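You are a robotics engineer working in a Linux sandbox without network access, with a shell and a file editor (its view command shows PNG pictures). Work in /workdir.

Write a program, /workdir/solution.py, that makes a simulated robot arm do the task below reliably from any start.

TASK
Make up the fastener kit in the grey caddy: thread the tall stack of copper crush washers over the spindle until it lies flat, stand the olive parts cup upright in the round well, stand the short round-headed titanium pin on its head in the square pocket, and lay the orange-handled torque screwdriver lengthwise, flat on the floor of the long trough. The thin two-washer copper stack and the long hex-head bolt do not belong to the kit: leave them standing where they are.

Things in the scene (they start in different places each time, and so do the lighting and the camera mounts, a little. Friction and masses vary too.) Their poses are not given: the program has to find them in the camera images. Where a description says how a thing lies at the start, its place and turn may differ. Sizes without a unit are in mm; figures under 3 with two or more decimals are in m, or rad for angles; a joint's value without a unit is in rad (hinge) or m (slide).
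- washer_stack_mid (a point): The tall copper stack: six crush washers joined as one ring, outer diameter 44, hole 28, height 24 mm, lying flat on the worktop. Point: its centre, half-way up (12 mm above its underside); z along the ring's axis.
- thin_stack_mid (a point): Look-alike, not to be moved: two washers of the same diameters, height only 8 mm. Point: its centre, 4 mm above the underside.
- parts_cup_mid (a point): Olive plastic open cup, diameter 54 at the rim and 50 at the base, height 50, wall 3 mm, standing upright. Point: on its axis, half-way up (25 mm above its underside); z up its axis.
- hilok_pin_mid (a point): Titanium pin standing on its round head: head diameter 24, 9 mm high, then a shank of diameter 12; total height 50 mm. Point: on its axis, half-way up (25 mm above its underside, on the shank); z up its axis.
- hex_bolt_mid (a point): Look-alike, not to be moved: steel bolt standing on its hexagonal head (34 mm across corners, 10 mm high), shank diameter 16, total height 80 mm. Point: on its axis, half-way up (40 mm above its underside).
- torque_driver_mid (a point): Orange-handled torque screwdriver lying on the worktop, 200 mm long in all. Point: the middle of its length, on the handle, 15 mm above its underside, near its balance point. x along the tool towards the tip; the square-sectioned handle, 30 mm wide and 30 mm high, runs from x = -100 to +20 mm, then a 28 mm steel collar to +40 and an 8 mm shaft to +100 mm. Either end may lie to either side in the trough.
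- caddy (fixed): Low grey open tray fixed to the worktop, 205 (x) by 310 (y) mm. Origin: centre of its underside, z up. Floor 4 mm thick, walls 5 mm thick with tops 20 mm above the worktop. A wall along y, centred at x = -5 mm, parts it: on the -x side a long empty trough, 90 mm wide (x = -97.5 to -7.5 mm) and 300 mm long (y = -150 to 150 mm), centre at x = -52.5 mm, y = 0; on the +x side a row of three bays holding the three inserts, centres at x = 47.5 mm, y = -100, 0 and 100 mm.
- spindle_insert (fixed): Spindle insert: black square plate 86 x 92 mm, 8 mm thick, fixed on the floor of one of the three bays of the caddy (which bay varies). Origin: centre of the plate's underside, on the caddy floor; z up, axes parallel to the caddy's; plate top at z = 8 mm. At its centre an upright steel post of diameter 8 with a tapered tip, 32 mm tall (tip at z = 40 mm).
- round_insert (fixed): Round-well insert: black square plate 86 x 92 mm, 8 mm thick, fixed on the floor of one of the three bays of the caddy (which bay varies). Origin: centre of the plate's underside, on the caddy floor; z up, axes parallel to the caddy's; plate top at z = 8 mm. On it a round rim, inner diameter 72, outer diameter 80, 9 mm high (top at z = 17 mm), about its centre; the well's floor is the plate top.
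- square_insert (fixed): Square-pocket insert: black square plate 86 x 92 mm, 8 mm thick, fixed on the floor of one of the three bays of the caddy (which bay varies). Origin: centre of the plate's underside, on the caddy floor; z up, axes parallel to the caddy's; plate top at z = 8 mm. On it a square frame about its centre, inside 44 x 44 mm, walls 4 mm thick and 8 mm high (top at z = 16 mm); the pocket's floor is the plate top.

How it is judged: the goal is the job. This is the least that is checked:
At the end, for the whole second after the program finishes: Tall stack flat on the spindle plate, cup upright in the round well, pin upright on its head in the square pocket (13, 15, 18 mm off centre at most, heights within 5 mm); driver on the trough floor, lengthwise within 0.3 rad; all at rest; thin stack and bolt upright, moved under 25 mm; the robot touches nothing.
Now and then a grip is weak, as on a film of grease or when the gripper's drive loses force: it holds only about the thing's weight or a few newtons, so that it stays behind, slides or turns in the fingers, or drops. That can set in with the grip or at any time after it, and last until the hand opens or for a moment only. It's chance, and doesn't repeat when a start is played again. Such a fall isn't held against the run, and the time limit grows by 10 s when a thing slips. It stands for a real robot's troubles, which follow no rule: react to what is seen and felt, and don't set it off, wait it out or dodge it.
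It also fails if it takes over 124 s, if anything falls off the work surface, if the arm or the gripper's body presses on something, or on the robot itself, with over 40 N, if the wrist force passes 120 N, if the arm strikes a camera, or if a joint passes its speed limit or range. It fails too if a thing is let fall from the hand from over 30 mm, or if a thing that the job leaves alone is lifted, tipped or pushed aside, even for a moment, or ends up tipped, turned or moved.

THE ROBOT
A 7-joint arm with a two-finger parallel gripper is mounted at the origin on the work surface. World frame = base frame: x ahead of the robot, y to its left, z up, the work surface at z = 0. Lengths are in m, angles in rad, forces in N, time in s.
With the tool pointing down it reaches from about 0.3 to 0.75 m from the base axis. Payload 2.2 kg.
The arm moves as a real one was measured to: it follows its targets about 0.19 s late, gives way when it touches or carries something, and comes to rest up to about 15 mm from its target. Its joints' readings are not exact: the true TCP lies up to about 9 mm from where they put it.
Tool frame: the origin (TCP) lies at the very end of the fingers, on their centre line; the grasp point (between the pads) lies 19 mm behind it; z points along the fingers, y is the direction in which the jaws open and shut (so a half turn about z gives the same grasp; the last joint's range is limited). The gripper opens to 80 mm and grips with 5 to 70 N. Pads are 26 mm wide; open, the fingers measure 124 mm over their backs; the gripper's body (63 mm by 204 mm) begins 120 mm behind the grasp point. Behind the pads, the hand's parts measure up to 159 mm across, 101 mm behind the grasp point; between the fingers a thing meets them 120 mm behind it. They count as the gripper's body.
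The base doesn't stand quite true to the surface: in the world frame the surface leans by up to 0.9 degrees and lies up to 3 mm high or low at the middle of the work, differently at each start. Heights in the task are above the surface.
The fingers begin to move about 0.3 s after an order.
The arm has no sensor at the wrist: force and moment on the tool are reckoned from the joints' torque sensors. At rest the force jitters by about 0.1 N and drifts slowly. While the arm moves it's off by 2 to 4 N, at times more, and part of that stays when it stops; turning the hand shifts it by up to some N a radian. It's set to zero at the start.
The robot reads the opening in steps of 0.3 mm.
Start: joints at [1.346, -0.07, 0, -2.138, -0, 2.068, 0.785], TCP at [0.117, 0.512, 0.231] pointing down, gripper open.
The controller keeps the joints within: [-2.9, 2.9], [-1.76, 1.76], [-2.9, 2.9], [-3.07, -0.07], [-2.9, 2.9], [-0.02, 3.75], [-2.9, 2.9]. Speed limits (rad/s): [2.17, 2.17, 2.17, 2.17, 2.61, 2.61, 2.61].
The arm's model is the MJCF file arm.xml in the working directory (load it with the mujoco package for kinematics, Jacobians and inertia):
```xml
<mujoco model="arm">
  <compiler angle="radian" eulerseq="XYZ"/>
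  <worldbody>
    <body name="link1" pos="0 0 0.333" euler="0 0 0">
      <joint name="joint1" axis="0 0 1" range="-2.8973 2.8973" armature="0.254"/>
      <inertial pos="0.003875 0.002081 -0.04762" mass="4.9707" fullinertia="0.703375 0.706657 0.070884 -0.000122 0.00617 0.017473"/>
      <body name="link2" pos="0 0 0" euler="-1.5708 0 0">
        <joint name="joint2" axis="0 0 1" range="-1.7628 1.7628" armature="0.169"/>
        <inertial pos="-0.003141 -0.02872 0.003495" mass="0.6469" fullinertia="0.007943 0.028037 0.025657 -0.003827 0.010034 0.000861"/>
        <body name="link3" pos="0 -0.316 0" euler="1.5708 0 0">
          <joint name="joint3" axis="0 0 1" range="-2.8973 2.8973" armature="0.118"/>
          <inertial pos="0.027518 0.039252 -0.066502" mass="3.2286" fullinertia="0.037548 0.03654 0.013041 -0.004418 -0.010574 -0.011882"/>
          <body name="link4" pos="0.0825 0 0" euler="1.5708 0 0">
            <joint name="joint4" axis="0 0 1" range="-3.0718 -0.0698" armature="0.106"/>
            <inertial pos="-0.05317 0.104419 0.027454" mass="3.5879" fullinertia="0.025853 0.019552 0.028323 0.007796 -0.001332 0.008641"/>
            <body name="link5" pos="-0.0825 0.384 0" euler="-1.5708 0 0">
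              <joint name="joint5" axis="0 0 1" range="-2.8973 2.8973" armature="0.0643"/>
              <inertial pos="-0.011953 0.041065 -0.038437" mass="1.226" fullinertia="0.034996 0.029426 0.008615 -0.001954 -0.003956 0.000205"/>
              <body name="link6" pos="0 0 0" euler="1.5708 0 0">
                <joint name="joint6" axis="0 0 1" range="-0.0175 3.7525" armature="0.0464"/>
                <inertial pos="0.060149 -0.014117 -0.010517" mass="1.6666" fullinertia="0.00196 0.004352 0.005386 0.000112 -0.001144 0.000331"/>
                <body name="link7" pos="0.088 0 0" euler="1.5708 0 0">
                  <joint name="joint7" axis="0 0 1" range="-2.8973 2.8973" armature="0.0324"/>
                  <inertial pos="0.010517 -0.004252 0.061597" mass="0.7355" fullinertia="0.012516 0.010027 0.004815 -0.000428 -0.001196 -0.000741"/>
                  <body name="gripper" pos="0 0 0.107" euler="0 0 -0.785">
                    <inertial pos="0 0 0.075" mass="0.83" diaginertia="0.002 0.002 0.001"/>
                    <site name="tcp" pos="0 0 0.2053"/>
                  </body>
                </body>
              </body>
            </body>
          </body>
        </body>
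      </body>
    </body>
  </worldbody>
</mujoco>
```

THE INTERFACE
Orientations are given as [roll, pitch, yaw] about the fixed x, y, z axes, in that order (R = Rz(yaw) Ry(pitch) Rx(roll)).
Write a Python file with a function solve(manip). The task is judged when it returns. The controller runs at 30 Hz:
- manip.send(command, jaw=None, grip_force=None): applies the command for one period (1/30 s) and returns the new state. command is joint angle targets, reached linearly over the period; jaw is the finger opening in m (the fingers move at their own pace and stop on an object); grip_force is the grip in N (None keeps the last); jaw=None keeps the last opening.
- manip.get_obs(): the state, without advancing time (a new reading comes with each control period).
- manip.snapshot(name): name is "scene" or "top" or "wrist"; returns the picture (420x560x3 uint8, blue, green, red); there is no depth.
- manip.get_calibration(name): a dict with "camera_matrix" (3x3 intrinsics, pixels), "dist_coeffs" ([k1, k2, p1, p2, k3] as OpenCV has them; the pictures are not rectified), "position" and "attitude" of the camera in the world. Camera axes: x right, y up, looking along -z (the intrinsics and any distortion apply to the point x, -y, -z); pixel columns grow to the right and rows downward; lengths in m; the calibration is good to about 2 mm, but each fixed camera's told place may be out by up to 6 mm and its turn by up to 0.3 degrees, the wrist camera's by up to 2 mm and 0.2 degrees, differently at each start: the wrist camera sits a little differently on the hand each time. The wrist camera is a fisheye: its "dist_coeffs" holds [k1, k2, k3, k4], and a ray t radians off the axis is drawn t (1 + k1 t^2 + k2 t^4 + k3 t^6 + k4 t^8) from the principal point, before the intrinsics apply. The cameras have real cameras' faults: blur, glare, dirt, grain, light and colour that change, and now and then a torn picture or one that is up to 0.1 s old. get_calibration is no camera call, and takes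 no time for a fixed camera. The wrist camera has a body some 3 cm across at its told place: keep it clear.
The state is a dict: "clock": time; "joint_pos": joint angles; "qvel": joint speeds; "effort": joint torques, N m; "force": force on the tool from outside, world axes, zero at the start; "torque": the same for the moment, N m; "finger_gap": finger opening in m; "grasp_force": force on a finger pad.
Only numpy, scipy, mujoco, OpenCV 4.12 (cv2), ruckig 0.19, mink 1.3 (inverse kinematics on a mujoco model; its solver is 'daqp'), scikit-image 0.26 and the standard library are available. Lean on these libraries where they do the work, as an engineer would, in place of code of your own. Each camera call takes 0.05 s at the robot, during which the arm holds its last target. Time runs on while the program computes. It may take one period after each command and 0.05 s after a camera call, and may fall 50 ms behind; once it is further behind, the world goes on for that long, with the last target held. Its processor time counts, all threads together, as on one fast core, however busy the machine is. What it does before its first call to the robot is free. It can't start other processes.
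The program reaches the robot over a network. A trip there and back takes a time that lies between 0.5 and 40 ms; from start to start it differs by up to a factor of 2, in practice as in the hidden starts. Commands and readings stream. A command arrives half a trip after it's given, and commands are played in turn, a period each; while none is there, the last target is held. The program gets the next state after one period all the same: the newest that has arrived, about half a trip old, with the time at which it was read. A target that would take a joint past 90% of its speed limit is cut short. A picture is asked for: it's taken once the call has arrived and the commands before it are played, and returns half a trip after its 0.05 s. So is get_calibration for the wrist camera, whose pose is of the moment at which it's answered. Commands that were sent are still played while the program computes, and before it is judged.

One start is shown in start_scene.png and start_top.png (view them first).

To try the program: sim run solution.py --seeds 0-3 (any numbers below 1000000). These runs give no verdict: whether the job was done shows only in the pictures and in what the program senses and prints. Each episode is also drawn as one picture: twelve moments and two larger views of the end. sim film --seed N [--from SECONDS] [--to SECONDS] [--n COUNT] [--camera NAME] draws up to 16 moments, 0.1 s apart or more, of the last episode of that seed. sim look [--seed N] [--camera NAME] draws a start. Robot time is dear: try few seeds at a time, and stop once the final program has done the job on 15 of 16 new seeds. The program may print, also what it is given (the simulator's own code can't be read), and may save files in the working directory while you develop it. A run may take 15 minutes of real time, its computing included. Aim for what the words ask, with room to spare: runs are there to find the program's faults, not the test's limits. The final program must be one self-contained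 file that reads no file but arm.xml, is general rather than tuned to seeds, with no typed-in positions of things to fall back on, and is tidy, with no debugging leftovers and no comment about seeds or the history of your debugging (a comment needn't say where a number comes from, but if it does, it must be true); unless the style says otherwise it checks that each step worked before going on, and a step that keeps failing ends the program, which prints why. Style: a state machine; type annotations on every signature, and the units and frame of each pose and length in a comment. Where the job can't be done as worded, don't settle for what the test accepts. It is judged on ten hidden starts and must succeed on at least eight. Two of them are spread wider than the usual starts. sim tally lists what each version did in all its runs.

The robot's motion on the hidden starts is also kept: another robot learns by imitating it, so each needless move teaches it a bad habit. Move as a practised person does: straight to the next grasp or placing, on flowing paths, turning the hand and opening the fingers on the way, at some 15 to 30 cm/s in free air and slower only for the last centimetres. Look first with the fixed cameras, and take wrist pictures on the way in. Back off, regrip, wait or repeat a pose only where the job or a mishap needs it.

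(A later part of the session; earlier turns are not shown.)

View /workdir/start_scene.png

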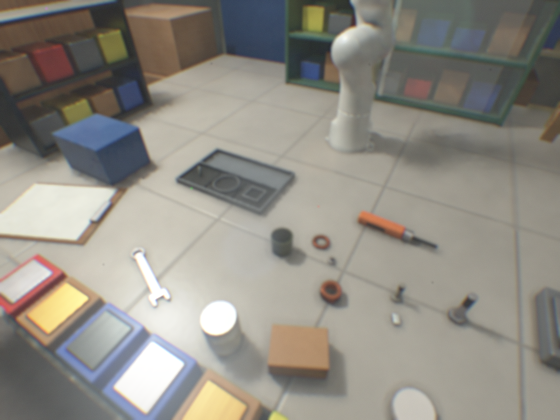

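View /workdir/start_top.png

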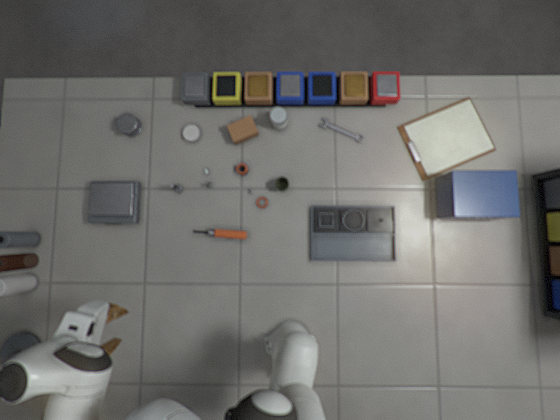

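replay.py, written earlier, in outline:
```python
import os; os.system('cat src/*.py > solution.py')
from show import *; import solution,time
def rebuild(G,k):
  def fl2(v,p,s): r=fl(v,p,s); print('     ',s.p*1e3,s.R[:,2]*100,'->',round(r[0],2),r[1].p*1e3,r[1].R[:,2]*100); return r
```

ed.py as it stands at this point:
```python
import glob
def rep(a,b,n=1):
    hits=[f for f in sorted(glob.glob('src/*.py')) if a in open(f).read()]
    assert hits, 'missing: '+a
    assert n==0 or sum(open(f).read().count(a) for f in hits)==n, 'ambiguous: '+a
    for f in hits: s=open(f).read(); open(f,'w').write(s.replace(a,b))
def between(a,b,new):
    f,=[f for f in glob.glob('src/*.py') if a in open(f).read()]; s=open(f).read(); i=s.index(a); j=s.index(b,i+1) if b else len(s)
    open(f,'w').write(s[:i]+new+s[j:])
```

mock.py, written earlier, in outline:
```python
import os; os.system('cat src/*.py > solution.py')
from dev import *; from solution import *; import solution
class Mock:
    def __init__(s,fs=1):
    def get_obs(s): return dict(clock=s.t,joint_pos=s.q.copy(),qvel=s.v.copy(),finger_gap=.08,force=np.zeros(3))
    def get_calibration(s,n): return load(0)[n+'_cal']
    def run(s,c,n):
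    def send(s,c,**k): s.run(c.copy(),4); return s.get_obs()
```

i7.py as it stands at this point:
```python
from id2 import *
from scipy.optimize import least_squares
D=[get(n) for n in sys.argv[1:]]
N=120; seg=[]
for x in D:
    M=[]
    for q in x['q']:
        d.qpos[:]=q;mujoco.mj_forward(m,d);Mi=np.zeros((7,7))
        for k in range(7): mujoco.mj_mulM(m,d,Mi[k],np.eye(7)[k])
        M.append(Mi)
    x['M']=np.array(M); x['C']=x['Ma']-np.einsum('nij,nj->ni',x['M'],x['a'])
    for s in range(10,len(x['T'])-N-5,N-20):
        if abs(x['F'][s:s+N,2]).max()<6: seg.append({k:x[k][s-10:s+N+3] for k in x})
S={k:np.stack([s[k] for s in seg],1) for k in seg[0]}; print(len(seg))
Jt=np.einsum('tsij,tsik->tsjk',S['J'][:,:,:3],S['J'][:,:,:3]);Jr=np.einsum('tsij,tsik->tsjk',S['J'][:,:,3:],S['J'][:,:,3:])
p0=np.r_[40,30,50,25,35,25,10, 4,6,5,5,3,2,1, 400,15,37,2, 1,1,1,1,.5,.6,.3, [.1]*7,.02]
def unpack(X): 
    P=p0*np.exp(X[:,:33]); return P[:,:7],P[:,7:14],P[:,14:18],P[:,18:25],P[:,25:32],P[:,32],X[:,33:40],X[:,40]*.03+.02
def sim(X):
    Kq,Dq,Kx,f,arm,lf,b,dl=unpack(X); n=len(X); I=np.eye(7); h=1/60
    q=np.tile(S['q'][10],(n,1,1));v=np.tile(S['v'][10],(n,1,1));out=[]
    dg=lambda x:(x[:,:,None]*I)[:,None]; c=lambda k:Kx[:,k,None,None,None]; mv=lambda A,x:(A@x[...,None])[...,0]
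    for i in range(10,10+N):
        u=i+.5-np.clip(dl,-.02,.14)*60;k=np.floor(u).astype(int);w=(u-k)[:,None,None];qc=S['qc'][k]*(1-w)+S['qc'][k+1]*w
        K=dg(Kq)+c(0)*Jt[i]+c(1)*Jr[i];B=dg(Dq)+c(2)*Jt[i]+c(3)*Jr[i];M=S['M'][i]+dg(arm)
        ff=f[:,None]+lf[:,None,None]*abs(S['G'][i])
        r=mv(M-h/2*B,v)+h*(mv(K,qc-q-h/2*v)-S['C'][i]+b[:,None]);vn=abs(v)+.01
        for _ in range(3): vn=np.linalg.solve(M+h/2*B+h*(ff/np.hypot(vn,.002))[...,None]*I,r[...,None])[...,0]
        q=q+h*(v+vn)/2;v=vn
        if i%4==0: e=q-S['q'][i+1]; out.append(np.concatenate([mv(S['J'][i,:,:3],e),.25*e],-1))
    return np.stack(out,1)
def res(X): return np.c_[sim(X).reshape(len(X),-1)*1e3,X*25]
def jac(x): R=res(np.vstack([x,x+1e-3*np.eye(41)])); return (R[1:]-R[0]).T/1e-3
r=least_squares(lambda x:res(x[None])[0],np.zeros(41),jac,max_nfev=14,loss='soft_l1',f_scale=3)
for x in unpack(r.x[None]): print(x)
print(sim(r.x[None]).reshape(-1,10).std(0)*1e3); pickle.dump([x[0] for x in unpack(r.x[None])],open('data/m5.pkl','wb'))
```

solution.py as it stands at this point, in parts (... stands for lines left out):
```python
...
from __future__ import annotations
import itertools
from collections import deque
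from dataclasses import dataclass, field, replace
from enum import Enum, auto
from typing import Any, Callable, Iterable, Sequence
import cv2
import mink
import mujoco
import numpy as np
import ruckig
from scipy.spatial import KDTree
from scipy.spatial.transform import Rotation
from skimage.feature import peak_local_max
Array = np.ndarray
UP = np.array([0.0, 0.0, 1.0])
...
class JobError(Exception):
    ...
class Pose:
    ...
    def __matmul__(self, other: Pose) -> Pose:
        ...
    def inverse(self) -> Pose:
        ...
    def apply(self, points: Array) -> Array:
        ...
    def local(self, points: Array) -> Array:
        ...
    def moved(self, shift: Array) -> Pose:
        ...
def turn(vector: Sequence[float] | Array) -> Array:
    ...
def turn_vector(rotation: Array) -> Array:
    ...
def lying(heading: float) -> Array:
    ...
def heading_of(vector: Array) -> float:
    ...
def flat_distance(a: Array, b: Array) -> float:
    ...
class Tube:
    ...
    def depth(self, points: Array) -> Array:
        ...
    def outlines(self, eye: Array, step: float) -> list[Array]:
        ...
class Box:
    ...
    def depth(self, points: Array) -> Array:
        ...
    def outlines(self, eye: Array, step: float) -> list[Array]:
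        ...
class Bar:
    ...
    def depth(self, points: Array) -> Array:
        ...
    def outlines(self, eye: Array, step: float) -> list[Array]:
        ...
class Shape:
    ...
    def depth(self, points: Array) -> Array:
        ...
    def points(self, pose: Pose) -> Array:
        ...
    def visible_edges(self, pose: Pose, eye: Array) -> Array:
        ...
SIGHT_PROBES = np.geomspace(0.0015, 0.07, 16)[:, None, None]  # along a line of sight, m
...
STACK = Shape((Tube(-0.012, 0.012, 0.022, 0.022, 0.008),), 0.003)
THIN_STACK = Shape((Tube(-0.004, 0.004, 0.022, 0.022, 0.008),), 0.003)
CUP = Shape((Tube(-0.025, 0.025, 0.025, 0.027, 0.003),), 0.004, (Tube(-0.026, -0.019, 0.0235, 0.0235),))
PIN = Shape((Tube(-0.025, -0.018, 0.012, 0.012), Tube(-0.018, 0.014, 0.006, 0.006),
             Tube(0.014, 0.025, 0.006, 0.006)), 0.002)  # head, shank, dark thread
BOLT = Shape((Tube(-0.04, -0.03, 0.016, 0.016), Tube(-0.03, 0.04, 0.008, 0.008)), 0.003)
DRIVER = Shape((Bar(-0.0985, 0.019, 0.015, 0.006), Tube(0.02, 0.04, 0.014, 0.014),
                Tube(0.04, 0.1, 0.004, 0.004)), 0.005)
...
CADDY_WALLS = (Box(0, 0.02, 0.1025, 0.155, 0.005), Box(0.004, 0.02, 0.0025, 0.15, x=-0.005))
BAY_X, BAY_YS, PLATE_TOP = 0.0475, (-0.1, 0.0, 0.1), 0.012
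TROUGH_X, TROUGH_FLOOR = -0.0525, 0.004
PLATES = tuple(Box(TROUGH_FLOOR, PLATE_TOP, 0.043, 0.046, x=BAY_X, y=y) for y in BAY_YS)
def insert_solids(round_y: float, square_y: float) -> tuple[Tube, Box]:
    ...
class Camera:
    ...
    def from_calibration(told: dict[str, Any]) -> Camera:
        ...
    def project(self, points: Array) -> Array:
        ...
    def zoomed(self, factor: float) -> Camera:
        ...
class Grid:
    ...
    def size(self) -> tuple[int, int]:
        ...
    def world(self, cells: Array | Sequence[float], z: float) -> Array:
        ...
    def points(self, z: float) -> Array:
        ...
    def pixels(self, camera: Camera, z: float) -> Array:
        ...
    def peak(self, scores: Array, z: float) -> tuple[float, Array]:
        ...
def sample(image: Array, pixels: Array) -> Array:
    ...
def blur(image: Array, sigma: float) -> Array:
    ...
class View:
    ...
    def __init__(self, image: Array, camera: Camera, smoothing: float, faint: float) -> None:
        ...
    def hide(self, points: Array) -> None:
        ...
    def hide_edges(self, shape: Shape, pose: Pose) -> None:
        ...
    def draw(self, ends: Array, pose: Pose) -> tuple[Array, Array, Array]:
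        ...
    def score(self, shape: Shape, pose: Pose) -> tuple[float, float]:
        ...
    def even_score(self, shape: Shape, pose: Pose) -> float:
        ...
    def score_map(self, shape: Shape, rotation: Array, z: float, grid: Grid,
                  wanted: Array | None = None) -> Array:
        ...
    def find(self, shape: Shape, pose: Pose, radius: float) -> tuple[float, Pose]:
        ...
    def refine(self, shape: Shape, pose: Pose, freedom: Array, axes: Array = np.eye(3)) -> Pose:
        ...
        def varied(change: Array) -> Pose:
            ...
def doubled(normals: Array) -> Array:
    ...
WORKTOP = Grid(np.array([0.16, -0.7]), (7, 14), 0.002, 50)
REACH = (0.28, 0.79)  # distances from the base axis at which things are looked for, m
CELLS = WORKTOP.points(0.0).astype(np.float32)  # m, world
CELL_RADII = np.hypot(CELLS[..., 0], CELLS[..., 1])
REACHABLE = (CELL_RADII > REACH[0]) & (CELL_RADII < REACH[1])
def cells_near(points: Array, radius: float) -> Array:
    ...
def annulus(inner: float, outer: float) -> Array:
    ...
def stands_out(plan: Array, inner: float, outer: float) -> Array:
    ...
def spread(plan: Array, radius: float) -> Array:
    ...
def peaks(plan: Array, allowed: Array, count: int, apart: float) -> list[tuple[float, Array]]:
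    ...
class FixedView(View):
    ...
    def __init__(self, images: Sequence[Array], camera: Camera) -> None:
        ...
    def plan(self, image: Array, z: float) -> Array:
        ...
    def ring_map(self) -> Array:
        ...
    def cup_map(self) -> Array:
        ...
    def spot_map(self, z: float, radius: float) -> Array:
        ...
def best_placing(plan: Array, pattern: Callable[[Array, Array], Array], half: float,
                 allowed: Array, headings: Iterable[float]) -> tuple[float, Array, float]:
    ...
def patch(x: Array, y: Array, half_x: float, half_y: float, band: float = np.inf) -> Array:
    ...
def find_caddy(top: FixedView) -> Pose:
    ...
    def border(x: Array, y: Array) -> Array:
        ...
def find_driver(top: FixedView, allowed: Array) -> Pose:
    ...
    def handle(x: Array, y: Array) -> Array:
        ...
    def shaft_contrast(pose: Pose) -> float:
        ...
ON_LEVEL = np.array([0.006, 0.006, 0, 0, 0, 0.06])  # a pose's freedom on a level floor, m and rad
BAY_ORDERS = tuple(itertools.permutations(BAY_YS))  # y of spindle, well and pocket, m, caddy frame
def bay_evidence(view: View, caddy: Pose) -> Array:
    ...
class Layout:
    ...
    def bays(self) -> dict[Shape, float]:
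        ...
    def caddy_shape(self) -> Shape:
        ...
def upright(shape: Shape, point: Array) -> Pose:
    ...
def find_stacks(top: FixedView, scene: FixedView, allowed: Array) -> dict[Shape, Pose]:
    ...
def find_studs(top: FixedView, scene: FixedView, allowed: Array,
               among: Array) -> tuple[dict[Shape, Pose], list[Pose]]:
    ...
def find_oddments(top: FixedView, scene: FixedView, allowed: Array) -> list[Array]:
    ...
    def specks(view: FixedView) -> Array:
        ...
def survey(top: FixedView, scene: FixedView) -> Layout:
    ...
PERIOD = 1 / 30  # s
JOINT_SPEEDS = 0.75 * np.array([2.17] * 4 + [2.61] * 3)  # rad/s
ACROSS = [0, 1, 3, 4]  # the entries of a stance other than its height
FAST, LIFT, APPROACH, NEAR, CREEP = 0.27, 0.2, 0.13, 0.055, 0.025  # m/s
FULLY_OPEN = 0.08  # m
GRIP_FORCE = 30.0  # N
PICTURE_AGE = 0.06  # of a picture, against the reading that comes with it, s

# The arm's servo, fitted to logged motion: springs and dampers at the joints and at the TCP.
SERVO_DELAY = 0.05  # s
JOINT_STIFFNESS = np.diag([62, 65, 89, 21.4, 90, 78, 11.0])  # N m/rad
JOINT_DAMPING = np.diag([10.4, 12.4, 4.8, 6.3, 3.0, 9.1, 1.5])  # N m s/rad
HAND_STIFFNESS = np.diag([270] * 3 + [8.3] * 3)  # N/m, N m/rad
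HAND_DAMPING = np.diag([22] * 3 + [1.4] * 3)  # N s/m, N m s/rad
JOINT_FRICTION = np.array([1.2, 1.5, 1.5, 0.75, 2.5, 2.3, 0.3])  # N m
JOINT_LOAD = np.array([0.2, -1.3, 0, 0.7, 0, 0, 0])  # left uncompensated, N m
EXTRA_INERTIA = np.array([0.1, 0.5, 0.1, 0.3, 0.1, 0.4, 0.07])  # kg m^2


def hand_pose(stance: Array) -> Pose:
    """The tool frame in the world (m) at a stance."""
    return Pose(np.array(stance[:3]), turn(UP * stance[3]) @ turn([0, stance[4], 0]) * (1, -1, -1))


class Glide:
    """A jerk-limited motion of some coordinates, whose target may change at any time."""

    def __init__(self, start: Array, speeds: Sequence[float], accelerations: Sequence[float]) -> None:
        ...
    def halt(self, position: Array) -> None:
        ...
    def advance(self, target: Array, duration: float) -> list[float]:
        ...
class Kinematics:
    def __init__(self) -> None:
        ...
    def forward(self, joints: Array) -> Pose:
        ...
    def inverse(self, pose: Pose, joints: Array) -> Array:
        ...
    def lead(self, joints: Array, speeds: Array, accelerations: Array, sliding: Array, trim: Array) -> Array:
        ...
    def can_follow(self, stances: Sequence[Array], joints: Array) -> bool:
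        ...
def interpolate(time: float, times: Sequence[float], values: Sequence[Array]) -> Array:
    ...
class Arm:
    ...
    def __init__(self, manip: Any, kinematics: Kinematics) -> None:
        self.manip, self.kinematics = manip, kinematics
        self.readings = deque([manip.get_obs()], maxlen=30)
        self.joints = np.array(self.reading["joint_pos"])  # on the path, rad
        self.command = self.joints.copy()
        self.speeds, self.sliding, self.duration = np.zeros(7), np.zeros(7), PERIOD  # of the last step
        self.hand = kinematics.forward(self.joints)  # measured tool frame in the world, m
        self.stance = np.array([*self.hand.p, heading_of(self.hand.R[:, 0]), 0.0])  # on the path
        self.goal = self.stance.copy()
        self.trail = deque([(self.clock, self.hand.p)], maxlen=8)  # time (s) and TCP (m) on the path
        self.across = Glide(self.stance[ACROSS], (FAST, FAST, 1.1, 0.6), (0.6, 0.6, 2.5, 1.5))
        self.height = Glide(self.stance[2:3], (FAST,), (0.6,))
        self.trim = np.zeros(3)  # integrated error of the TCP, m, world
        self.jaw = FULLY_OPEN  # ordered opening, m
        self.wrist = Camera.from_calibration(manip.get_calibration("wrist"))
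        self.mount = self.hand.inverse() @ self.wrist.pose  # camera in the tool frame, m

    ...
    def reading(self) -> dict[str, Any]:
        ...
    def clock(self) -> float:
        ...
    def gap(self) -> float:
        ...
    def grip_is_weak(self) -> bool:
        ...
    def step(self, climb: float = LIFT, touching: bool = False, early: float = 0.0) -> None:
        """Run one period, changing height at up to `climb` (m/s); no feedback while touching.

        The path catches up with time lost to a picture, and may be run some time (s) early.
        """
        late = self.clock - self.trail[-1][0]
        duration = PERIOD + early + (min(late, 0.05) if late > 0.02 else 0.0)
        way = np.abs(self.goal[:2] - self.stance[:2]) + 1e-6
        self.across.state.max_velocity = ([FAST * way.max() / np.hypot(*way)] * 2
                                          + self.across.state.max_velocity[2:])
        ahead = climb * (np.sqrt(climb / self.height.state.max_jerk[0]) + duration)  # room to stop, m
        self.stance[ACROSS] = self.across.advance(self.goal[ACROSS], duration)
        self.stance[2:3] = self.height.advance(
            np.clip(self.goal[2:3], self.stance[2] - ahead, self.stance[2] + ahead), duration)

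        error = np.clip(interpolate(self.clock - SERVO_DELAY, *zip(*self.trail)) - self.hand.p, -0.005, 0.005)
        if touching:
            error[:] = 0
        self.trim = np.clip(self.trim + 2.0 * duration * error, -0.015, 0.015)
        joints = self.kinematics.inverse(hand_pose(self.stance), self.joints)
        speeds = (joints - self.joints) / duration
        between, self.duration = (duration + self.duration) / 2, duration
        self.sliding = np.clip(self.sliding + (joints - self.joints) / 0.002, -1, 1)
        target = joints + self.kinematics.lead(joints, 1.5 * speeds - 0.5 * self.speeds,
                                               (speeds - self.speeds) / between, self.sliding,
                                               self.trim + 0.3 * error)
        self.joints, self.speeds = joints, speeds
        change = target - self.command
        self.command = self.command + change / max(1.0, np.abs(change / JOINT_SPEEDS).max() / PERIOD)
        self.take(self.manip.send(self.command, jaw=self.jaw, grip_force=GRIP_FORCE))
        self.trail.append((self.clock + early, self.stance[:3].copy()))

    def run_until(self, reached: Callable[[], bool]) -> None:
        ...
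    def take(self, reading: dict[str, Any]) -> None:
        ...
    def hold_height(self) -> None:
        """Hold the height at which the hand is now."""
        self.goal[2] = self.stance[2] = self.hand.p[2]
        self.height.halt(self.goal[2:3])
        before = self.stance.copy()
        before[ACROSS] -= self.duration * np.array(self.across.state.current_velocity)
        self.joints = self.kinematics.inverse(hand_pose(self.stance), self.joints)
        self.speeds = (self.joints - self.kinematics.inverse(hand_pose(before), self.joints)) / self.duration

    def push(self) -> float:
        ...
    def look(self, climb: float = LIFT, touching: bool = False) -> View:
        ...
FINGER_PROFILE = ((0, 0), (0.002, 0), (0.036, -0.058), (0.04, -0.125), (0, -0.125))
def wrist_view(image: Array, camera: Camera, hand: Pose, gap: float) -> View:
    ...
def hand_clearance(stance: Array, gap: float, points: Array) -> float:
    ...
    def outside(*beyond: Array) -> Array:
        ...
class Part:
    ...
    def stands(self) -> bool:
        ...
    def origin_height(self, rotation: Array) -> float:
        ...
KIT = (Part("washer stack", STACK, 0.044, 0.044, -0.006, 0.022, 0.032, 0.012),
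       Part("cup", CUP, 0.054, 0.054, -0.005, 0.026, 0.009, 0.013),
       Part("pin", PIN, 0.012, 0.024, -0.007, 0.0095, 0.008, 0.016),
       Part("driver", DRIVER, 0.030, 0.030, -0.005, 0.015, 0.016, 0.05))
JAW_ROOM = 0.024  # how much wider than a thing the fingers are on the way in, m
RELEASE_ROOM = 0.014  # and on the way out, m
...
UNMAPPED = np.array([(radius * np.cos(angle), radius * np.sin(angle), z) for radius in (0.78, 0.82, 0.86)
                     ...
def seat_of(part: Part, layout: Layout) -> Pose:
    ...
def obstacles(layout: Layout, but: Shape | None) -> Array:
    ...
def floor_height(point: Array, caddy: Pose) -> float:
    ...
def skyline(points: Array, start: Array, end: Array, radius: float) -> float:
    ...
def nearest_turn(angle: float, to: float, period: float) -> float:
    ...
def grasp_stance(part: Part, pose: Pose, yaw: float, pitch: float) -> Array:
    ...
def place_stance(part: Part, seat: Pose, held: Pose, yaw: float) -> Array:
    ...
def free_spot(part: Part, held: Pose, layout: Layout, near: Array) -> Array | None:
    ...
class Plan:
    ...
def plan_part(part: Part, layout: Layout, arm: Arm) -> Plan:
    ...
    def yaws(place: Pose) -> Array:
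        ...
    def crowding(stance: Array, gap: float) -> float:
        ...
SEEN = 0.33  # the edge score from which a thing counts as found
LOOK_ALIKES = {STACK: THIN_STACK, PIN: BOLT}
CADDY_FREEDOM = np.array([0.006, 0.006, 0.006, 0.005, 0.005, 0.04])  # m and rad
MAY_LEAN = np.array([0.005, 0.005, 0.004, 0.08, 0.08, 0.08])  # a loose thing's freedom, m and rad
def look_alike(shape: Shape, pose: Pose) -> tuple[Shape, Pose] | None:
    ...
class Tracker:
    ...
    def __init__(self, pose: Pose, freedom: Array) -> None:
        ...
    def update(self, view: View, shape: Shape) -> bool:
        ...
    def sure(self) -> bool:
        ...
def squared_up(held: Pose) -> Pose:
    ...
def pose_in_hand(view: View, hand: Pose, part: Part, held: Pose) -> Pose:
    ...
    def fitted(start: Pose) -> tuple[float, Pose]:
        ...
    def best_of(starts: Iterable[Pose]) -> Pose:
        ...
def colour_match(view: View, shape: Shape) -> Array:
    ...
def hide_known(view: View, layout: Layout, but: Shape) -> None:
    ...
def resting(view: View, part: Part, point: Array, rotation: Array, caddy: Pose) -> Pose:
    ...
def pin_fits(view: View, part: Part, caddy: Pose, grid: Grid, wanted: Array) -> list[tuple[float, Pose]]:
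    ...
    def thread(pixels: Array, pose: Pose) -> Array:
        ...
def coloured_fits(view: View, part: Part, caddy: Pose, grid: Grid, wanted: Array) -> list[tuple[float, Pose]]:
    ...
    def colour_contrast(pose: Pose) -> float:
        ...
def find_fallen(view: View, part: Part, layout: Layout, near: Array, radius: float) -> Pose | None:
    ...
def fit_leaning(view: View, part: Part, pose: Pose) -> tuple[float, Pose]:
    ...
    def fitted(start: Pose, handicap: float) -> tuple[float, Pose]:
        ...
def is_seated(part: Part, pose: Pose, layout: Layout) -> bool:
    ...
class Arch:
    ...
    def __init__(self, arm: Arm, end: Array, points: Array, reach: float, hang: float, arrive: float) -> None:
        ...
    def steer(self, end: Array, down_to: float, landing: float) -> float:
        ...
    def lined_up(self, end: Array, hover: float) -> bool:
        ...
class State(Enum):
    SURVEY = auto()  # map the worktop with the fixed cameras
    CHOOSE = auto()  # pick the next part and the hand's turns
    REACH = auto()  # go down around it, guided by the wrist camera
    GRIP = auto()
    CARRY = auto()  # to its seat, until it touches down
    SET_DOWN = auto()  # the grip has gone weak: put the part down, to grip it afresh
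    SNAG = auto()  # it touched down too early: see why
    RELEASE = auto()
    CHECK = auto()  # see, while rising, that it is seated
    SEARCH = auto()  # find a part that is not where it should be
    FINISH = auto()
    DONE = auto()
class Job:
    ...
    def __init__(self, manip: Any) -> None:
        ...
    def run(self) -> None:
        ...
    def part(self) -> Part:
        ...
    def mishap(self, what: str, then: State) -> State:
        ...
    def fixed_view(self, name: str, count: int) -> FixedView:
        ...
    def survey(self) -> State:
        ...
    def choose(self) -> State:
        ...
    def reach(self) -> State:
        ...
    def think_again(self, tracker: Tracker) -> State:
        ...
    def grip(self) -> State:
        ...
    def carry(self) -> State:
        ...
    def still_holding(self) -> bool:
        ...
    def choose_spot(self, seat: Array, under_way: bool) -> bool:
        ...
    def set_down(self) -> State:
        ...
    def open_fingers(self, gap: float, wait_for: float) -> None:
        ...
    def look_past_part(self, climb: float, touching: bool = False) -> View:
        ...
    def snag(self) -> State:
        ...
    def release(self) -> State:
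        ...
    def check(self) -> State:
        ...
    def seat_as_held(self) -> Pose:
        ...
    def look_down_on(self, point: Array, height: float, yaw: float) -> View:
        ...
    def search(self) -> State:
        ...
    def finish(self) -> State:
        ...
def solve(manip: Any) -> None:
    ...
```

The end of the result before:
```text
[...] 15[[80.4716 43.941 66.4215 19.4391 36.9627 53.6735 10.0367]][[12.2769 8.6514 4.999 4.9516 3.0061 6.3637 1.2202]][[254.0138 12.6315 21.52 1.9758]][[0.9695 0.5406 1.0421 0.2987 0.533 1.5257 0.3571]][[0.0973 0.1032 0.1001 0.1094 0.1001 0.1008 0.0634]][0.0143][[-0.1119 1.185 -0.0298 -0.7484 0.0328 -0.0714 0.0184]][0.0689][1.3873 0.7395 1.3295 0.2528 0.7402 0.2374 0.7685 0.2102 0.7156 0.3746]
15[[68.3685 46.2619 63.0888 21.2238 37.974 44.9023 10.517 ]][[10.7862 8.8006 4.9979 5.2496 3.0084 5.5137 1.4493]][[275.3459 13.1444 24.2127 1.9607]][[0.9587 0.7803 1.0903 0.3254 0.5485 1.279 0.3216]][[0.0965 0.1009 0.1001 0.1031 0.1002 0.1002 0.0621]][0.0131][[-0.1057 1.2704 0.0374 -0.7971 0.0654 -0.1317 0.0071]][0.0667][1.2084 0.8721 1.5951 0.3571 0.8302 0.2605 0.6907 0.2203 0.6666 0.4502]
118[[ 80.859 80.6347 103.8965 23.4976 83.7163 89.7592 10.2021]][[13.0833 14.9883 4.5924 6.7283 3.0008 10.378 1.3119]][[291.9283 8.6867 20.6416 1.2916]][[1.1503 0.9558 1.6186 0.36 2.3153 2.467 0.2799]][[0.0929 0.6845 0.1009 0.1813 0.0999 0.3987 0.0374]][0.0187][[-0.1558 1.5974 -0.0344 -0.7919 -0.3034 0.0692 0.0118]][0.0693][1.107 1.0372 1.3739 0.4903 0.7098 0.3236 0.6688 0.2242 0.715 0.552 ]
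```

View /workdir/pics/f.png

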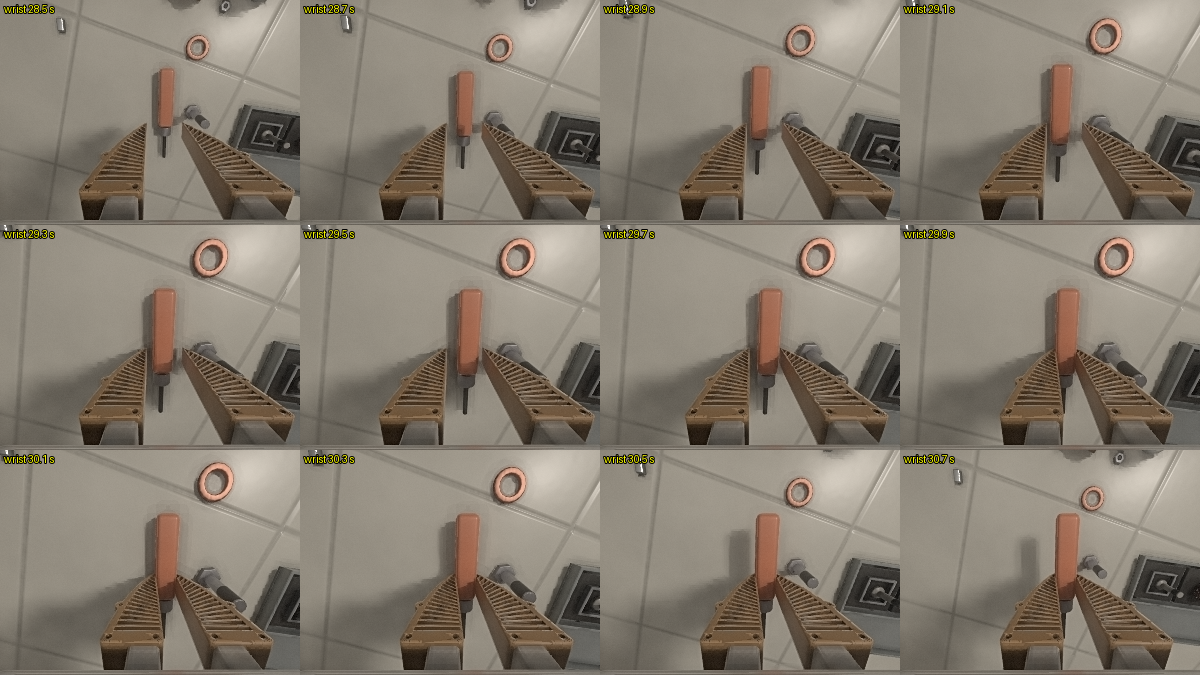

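```bash
cd /workdir; cat > t11.py <<'E'
from replay import *
K=Kinematics(); G=loadr(10); q=None
for s in G['steps']:
    o=s[2]; q=K.inverse(hand_pose(s[3]),o['joint_pos'] if q is None else q)
    if 19.2<o['clock']<20.2: print(round(o['clock'],2),'path',(q-[.73,.3,0,-2.4,0,2.7,.45])*1e3,'meas-path',(o['joint_pos']-q)*1e3,'cmd-path',(s[0]-q)*1e3,s[6]*1e3)
# picture timing: sighting error against hand speed
X=[]
for i in (9,10,11,12,13,14,15,16,2,3,4):
    G=loadr(i); E=G['ev']; t=np.array([s[2]['clock'] for s in G['steps']]); P=np.array([fk(s[2]['joint_pos'])[0] for s in G['steps']]); x=[]
    for e,e2 in zip(E,E[1:]):
        if e[1] not in('reach','carry'): continue
        n='caddy' if e[1]=='carry' else e[2].split()[-1]
        F=list({f[0]:f for f in G['fits'] if f[1]==n and e[0]<G['pics'][f[0]][2]['clock']<=e2[0]}.values())
        for f in F[:-1]:
            c=G['pics'][f[0]][2]['clock']; v=(interpolate(c-.02,t,P)-interpolate(c-.1,t,P))[:2]/.08
            if np.linalg.norm(v)>.09: x.append(round((f[2]-F[-1][2])[:2]@v/(v@v)*1e3))
    print(i,sorted(x))
E
python t11.py
```

```text
19.21 path [   1.5 -270.2   -0.1 -156.4   -0.  -113.8  -18.4] meas-path [ 12.1 -26.1   0.2  -2.8   0.  -25.2   4.7] cmd-path [-23.1  53.4   3.3   8.7   0.4  58.5   9.2] [ 1.1  1.3 -2.6]
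19.31 path [  -1.3 -254.2   -0.1 -155.5   -0.   -98.7  -16.4] meas-path [ 8.6 -4.3 -2.8 -3.7  0.  -3.3  2.8] cmd-path [-14.6  37.3   4.6  12.1  -0.7  41.8  19. ] [ 1.4  1.2 -2.2]
19.34 path [  -2.1 -247.3   -0.  -155.3   -0.   -92.1  -14.8] meas-path [ 5.1 -0.5 -2.9 -3.9  0.   0.7  1.1] cmd-path [-7.6 29.8  5.3  4.3 -1.5 42.4 26.3] [ 1.6  1.2 -2. ]
19.38 path [  -2.3 -241.3   -0.  -155.8   -0.   -85.5  -12.6] meas-path [ 0.8  2.5 -2.9 -3.3  0.   2.5 -1.1] cmd-path [ -4.2  21.4   5.3 -10.3  -1.9  48.5  29.5] [ 1.7  1.2 -1.7]
19.41 path [  -1.9 -235.8    0.  -157.2   -0.   -78.7   -9.9] meas-path [-3.4  4.4 -2.9 -1.5  0.   2.  -3.8] cmd-path [  1.2  19.6   5.  -18.   -2.3  53.3  34.2] [ 1.7  1.4 -1.3]
19.44 path [  -1.2 -230.6    0.  -159.2   -0.   -71.3   -6.7] meas-path [-6.8  4.7 -2.9  1.   0.  -0.4 -6.5] cmd-path [  6.8  26.    3.1 -15.3  -2.3  55.3  36.9] [ 1.7  1.6 -1. ]
19.48 path [  -0.2 -225.4    0.  -161.7   -0.   -63.7   -3.3] meas-path [-9.   3.6 -2.9  3.4  0.  -3.6 -8.3] cmd-path [ 13.1  26.    0.7 -12.6  -2.3  52.8  39. ] [ 1.6  1.9 -0.7]
19.51 path [   2.  -215.9    0.  -166.6   -0.   -49.3    3.7] meas-path [-11.2  -2.8  -2.8   7.9   0.  -14.  -12.4] cmd-path [23.4 20.9 -3.5 -8.3 -2.3 44.7 41.8] [ 1.3  2.4 -0.1]
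19.62 path [   3.7 -207.2    0.  -169.5   -0.   -37.7    9.3] meas-path [-7.8 -2.3 -1.6  6.1  0.  -9.7 -4.4] cmd-path [19.9 17.  -3.2  2.5 -1.9 31.  33.4] [0.7 2.9 0.1]
19.65 path [   4.5 -204.4    0.  -169.1   -0.   -35.3   10.5] meas-path [-4.8 -2.2 -1.6  4.2  0.  -7.4 -0.7] cmd-path [21.6 11.5 -3.1 16.2 -1.8 13.4 25. ] [0.5 3.  0.1]
19.68 path [   5.3 -202.7    0.  -168.    -0.   -34.7   11.4] meas-path [-1.8 -0.9 -1.6  2.   0.  -4.1  2.8] cmd-path [24.1 -2.8 -3.  13.  -2.2  5.8 29.2] [0.4 3.1 0.1]
19.72 path [   6.2 -202.5    0.  -166.8   -0.   -35.7   12.4] meas-path [ 1.   1.5 -1.6  0.3  0.  -0.2  5.5] cmd-path [ 23.6  -9.5  -3.4  16.5  -2.3 -11.   30.6] [0.3 3.1 0.1]
19.75 path [   7.1 -203.4    0.  -165.6   -0.   -37.8   13.3] meas-path [ 3.4  4.4 -1.6 -0.6  0.   3.6  6.3] cmd-path [ 20.8 -19.9  -4.   23.9  -2.1 -42.4  27.9] [0.3 3.1 0.1]
19.78 path [   7.7 -205.5    0.  -164.7   -0.   -40.7   13.9] meas-path [ 5.7  7.2 -1.6 -0.7  0.   6.8  6.8] cmd-path [ 17.  -40.5  -4.5  14.   -1.8 -54.2  23.7] [0.3 3.  0.2]
19.82 path [   8.  -208.4    0.  -164.3   -0.   -44.1   14.1] meas-path [ 7.9  9.9 -1.6  0.1  0.  10.1  8. ] cmd-path [ 13.8 -50.   -4.9   5.4  -1.5 -53.   20.1] [0.5 2.9 0.3]
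19.85 path [   8.  -211.7    0.  -164.2   -0.   -47.6   14.2] meas-path [ 9.8 12.9 -1.6  2.3  0.  13.   9.3] cmd-path [ 14.  -44.7  -5.    8.1  -1.6 -52.3  19.9] [0.6 2.8 0.4]
19.88 path [   8.  -215.1    0.  -164.1   -0.   -51.    14.2] meas-path [10.9 14.9 -1.6  5.1  0.  13.1 10. ] cmd-path [ 15.1 -37.   -5.1  11.8  -1.8 -50.6  20.6] [0.7 2.5 0.6]
19.92 path [   8.  -218.1    0.  -164.    -0.   -54.    14.2] meas-path [11.2 14.9 -1.6  7.4  0.  11.2 10. ] cmd-path [ 15.1 -29.9  -5.5  13.1  -1.8 -46.9  20.2] [0.7 2.2 0.7]
19.95 path [   8.  -220.4    0.  -163.9   -0.   -56.4   14.2] meas-path [11.2 13.  -1.7  8.9  0.   8.2 10. ] cmd-path [ 14.9 -21.8  -5.7  13.9  -1.8 -41.5  19.8] [0.7 1.8 0.8]
19.98 path [   8.  -221.7    0.  -163.9   -0.   -57.9   14.2] meas-path [11.2  9.6 -1.7 10.   0.   4.2 10. ] cmd-path [ 14.7 -11.8  -5.8  15.   -1.8 -34.5  19.4] [0.7 1.5 0.9]
20.02 path [   8.  -221.9    0.  -163.9   -0.   -58.    14.2] meas-path [11.2  4.9 -1.7 10.6  0.  -0.6 10. ] cmd-path [ 14.5  -0.   -6.   16.2  -1.8 -26.1  19.1] [0.7 1.2 0.8]
20.05 path [   8.  -220.7   -0.  -163.9   -0.   -56.8   14.2] meas-path [11.2 -0.4 -1.7 10.8  0.  -5.7 10. ] cmd-path [14.3 18.8 -6.2 15.8 -1.8 -1.9 18.6] [0.7 0.8 0.7]
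20.08 path [   8.  -218.4   -0.  -164.    -0.   -54.4   14.2] meas-path [ 11.2  -5.5  -1.7  10.9   0.  -10.5  10. ] cmd-path [14.  39.6 -6.3 13.  -1.7 33.9 18.2] [0.6 0.5 0.5]
20.12 path [   8.  -215.3   -0.  -164.1   -0.   -51.2   14.2] meas-path [ 11.2  -9.7  -1.7  11.    0.  -14.5  10. ] cmd-path [13.8 44.3 -6.5 11.8 -1.7 42.4 17.7] [0.6 0.2 0.2]
20.15 path [   8.  -211.5   -0.  -164.2   -0.   -47.3   14.2] meas-path [ 11.2 -12.9  -1.7  11.    0.  -18.4  10. ] cmd-path [13.6 44.  -6.7 10.2 -1.6 44.7 17.3] [ 0.5 -0.2 -0.1]
20.18 path [   8.  -207.3   -0.  -164.3   -0.   -43.    14.2] meas-path [ 11.2 -14.8  -1.7  11.1   0.  -21.9  10. ] cmd-path [13.3 43.2 -6.9  8.9 -1.5 46.1 16.7] [ 0.5 -0.5 -0.4]
9 [-27, -22, -21, -17, -16, -12, -3, 1, 1, 3, 5, 9, 14, 24]
10 [-40, -28, -20, -15, -4, -3, -3, 1, 4, 5, 11, 12, 14, 15, 39]
11 [-26, -24, -19, -14, 1, 1, 4, 7, 8, 13, 41]
12 [-22, -21, -17, -16, -15, -14, -9, -9, -5, 1, 3, 4, 7, 10, 10, 14]
13 [-27, -24, -24, -21, -15, -13, -12, -8, -3, -2, -1, -1, 0, 1, 10, 10]
14 [-40, -23, -19, -18, -17, -16, -11, -9, -7, -1, 3, 7, 7, 14, 19]
15 [-25, -23, -19, -15, -14, -11, -8, -5, 1, 2, 4, 4, 9, 20, 21, 45, 56]
16 [-22, -20, -19, -17, -15, -14, -14, 5, 5, 10, 13, 14, 18, 18, 28, 41]
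2 [-8, -3, -2, -1, 1, 2, 3, 9, 14, 15, 17, 25, 48, 104]
3 [-23, -8, -7, -7, -5, -2, 6, 6, 9, 12, 13, 13, 17, 24]
4 [-19, -19, -13, -6, 2, 2, 6, 8, 8, 10, 15, 18, 36, 47]
```

```bash
cd /workdir; for s in 9 10 11 12 13 14 15 16; do cp data/r$s.pkl data/rh$s.pkl; done; python - <<'E'
from ed import *
between("SERVO_DELAY =","\n\ndef hand_pose",'''SERVO_DELAY = 0.065  # s
JOINT_STIFFNESS = np.diag([81, 81, 104, 23.5, 84, 90, 10.2])  # N m/rad
JOINT_DAMPING = np.diag([13.1, 15.0, 4.6, 6.7, 3.0, 10.4, 1.3])  # N m s/rad
HAND_STIFFNESS = np.diag([292] * 3 + [8.7] * 3)  # N/m, N m/rad
HAND_DAMPING = np.diag([20.6] * 3 + [1.3] * 3)  # N s/m, N m s/rad
JOINT_FRICTION = np.array([1.05, 1.5, 1.0, 0.7, 1.5, 2.3, 0.26])  # N m
JOINT_LOAD = np.array([0.16, -1.6, 0, 0.8, 0, 0, 0])  # left uncompensated, N m
EXTRA_INERTIA = np.array([0.09, 0.68, 0.1, 0.18, 0.1, 0.4, 0.04])  # kg m^2
KI,KP,KD=2,.3,0
''')
rep("self.trail = deque([(self.clock, self.hand.p)], maxlen=8)  # time (s) and TCP (m) on the path","# The path just run: time (s), and TCP (m, world) followed by joint speeds (rad/s).\n        self.trail = deque([(self.clock, np.r_[self.hand.p, self.speeds])], maxlen=8)")
rep("self.stance[:3].copy()))","np.r_[self.stance[:3], speeds]))")
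between("        error = np.clip(interpolate","        joints = self.kinematics.inverse",'''        due = interpolate(self.clock - SERVO_DELAY, *zip(*self.trail))
        error = np.clip(due[:3] - self.hand.p, -0.005, 0.005) * (not touching)
        damping = KD * (due[3:] - self.reading["qvel"]) * (not touching)  # rad
        self.trim = np.clip(self.trim + KI * duration * error, -0.015, 0.015)
''')
rep("change = target - self.command","change = target + damping - self.command")
E
cat > m3.py <<'E'
from mock import *
for cfg in ((2,.3,0),(2,.3,.05),(2,.3,.1),(2,.6,.1),(3,.6,.1),(1.5,0,.06),(3,1,.15),(2,.6,.15)):
  solution.KI,solution.KP,solution.KD=cfg;o=[]
  for fs,dl in ((.7,9),(1.25,9),(1,9),(1,12),(.8,7)):
    M=Mock(fs);M.P=pickle.load(open('data/m5.pkl','rb'));M.buf=deque([M.c]*dl,maxlen=dl);a=Arm(M,Kinematics());L=[];rng=np.random.default_rng(0)
    for k,g in enumerate(([.62,.05,.01,.7,0],[.48,-.2,.02,0,0],[.35,.3,.02,.8,0],[.38,-.2,.02,-1.5,0])):
        g=np.array(g);ar=Arch(a,g,np.array([[*g[:2],.05],[*a.stance[:2],.03]]),.07,0,.08);M.load=2*(k%2)
        for i in range(115):
            c=ar.steer(g,g[2],.05)
            if ar.sinking and i%6==0 and a.stance[2]>.04: a.look(c); g[:2]+=rng.normal(0,.002,2)
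            else: a.step(c)
            if ar.sinking and a.stance[2]<.05: L.append(interpolate(a.clock-SERVO_DELAY,*zip(*a.trail))[:3]-a.hand.p)
    e=np.array(L)*1e3;r=np.hypot(e[:,0],e[:,1]);o.append([r.max(),r.mean(),abs(e[:,2]).max()])
  print(cfg,np.round(o,1).tolist())
E
python m3.py; cat > t12.py <<'E'
from replay import *
def fit(v,sh,p,r,n=2):
    p=v.find(sh,p,r)[1]
    for _ in range(n): p=v.refine(sh,p,CADDY_FREEDOM)
    return v.score(sh,p)[0],p
for i in ('h12','h10','h16'):
  G=loadr(i)
  for k,p in enumerate(G['pics']):
    if p[0]!='wrist': continue
    v,hand,L,part,st,im,t=rebuild(G,k)
    if st!='carry' or part.shape not in (STACK,PIN): continue
    v.hide(part.shape.points(hand@Pose(np.array([0,0,-.005]),np.diag([1.,-1,-1])))); o=''
    for sh in (L.caddy_shape,Shape(L.caddy_shape.solids+PLATES,.008)):
        for dz in (-.009,0,.009):
            s,q=fit(v,sh,L.caddy.moved(UP*dz),.02); o+=f"{s:.2f} {'%3.0f%3.0f%4.0f'%tuple((seat_of(part,replace(L,caddy=q)).p-seat_of(part,L).p)*1e3)} ; "
        o+=' || '
    print(i,f'{t:.1f}',o)
E
python t12.py
```

```text
(2, 0.3, 0) [[3.9, 1.5, 3.3], [2.8, 1.1, 2.2], [2.6, 1.2, 2.1], [5.1, 2.3, 3.0], [4.5, 1.7, 3.4]]
(2, 0.3, 0.05) [[3.5, 1.4, 2.4], [2.7, 0.9, 1.7], [2.5, 1.0, 1.8], [5.3, 2.4, 2.5], [4.5, 1.9, 2.8]]
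(2, 0.3, 0.1) [[3.2, 1.3, 2.1], [2.4, 0.8, 1.6], [2.4, 0.9, 1.6], [5.5, 2.6, 2.4], [4.5, 2.1, 2.5]]
(2, 0.6, 0.1) [[3.2, 1.3, 2.1], [2.4, 0.8, 1.6], [2.4, 0.9, 1.6], [5.5, 2.6, 2.4], [4.5, 2.1, 2.5]]
(3, 0.6, 0.1) [[3.7, 1.4, 2.1], [2.6, 0.8, 1.7], [2.5, 1.0, 1.8], [4.6, 1.7, 2.8], [4.2, 1.7, 2.3]]
(1.5, 0, 0.06) [[3.2, 1.3, 2.3], [2.6, 0.9, 1.4], [2.4, 0.9, 1.6], [5.6, 2.9, 2.2], [4.6, 2.1, 2.9]]
(3, 1, 0.15) [[5.9, 1.9, 3.2], [3.4, 1.0, 1.8], [4.9, 1.3, 2.1], [6.0, 2.7, 5.7], [5.2, 1.9, 2.7]]
(2, 0.6, 0.15) [[6.2, 1.8, 3.2], [3.4, 1.1, 1.8], [5.2, 1.2, 2.1], [7.6, 3.5, 5.2], [5.3, 2.2, 2.8]]
h12 16.2 0.56  -1  7 -14 ; 0.63   0 -0   1 ; 0.56  -4  0   3 ;  || 0.52  -1  5 -12 ; 0.65   0  0   1 ; 0.51   1  4  11 ;  || 
h12 16.4 0.57   0  7 -14 ; 0.62   1 -1   1 ; 0.58  -0  0   5 ;  || 0.51  -0  6 -14 ; 0.65   1 -1   1 ; 0.56  -1 -0   5 ;  || 
h12 16.7 0.58  -1  5 -11 ; 0.68   1  1   1 ; 0.53  -0 -2   9 ;  || 0.53  -0  5 -11 ; 0.69   1  1   1 ; 0.50   1  2  10 ;  || 
h12 17.0 0.58  -1  5 -10 ; 0.70   1  1   1 ; 0.55   0 -1  11 ;  || 0.54  -0  5 -10 ; 0.70   1  1   1 ; 0.50   0 -1  11 ;  || 
h12 31.7 0.48  -4 -0  -4 ; 0.48  -4 -0  -3 ; 0.50   3  6   6 ;  || 0.47   2  1   1 ; 0.54   2  1   6 ; 0.55   2  2   7 ;  || 
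h12 31.9 0.57  -4  2  -8 ; 0.59  -4  1   3 ; 0.55   2  6   4 ;  || 0.50   1  1 -10 ; 0.62   1  1   3 ; 0.54   2  6   3 ;  || 
h12 32.2 0.53   1  1 -11 ; 0.63   1  1   5 ; 0.48   3 12   4 ;  || 0.53   1  1  -8 ; 0.67   1  1   4 ; 0.50   3 11   6 ;  || 
h12 32.5 0.54   1  2  -8 ; 0.64   0 -3   1 ; 0.70   1  2   2 ;  || 0.55   1  2  -8 ; 0.73   2  2   2 ; 0.55   4 11  12 ;  || 
h12 33.7 0.54  -1 -7  -4 ; 0.55   0 -2   3 ; 0.56   0 -2   9 ;  || 0.56  -1 -7  -2 ; 0.54   0 -3   8 ; 0.57   1 -3   8 ;  || 
h12 33.9 0.53  -6 -7  -2 ; 0.51  -7-12   0 ; 0.56   1 -8  13 ;  || 0.48  -0 -8  -2 ; 0.48   1 -3   9 ; 0.59   0 -8  13 ;  || 
h12 34.1 0.58  -7-13  -3 ; 0.60  -0 -9  10 ; 0.55   1 -3  11 ;  || 0.52  -1 -9   3 ; 0.67  -0 -9  11 ; 0.56   1 -4  10 ;  || 
h12 34.4 0.53  -7-11   3 ; 0.48   0 -1   0 ; 0.64  -0 -7  14 ;  || 0.53  -1 -7  -6 ; 0.54   1 -3  13 ; 0.67  -0 -7  13 ;  || 
h12 34.7 0.39 -15-13 -19 ; 0.54   0 -0   1 ; 0.58   1 -1  10 ;  || 0.61  -1 -6  -4 ; 0.54   1 -2  10 ; 0.59   1 -1  10 ;  || 
h10 14.7 0.63  -1  0  -9 ; 0.59   6  1  -1 ; 0.55   1  9   5 ;  || 0.60  -1  0  -9 ; 0.57   6  1  -2 ; 0.65  -0  4   5 ;  || 
h10 14.9 0.52  -0 -1  -8 ; 0.70   0  2   4 ; 0.56  -3  2   6 ;  || 0.50   0 -0  -8 ; 0.65   0  2   3 ; 0.60   1  4  14 ;  || 
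h10 15.1 0.60  -5  2   3 ; 0.71   0  2   5 ; 0.71   0  2   5 ;  || 0.45  -6  2  -6 ; 0.68   0  2   5 ; 0.68   0  2   5 ;  || 
h10 31.9 0.53   2 -6  -4 ; 0.50   7 -8   4 ; 0.44   2 -2   8 ;  || 0.47   3 -6  -4 ; 0.47   2 -6   2 ; 0.45   3 -7  13 ;  || 
h10 32.1 0.54   5 -6  -3 ; 0.67   0 -1  -1 ; 0.52  -0 -5  11 ;  || 0.69   0 -0  -4 ; 0.67   1 -0  -1 ; 0.53   1 -1   9 ;  || 
h10 32.3 0.64  -0  0  -6 ; 0.76   0  0  -0 ; 0.51   0 -5  12 ;  || 0.78   0  1  -0 ; 0.78   0  0  -0 ; 0.54   0 -3  11 ;  || 
h10 32.6 0.44   7 -4  -6 ; 0.71   1  0  -2 ; 0.58   1  4   5 ;  || 0.68   1  1  -2 ; 0.68   1  1  -2 ; 0.56   1  1   4 ;  || 
h10 32.9 0.62   1  1  -7 ; 0.78   1  1  -1 ; 0.53   2  4   6 ;  || 0.79   1  1  -1 ; 0.79   1  1  -1 ; 0.56   2  5   8 ;  || 
h16 25.9 0.47  -4  4  -7 ; 0.48   2  4  -0 ; 0.51   3  3   7 ;  || 0.44  -3  4  -5 ; 0.46   2  4   1 ; 0.50   3  4   6 ;  || 
h16 26.1 0.44  -4  4  -4 ; 0.48   1  0   5 ; 0.48   2  0   6 ;  || 0.41   0 -0  -2 ; 0.47   2  0   6 ; 0.47   2  0   7 ;  || 
h16 26.4 0.40  -4  4  -6 ; 0.45  -4  1  -0 ; 0.43   2  0   6 ;  || 0.43  -4  1  -1 ; 0.42   1  1   2 ; 0.47   2  1   3 ;  || 
h16 42.3 0.57   1  2  -3 ; 0.53  -6  3  -0 ; 0.60   0  4   9 ;  || 0.53   1  1  -5 ; 0.60  -1  2   8 ; 0.60  -1  0   8 ;  || 
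h16 42.5 0.56   1 -0  -8 ; 0.57  -2 -0   5 ; 0.60  -1 -1   4 ;  || 0.51   1  0  -9 ; 0.57  -2 -1   3 ; 0.60  -1 -1   4 ;  || 
h16 42.7 0.52  -1  5  -7 ; 0.56  -4  5   4 ; 0.67   1  0   6 ;  || 0.45  -1  5  -7 ; 0.64   0  0   4 ; 0.66   1 -0   5 ;  || 
h16 43.0 0.57   3  2  -7 ; 0.59  -5  6   3 ; 0.71   1  1   5 ;  || 0.51   2  2  -7 ; 0.65  -0  1   3 ; 0.68   1  1   4 ;  ||
```

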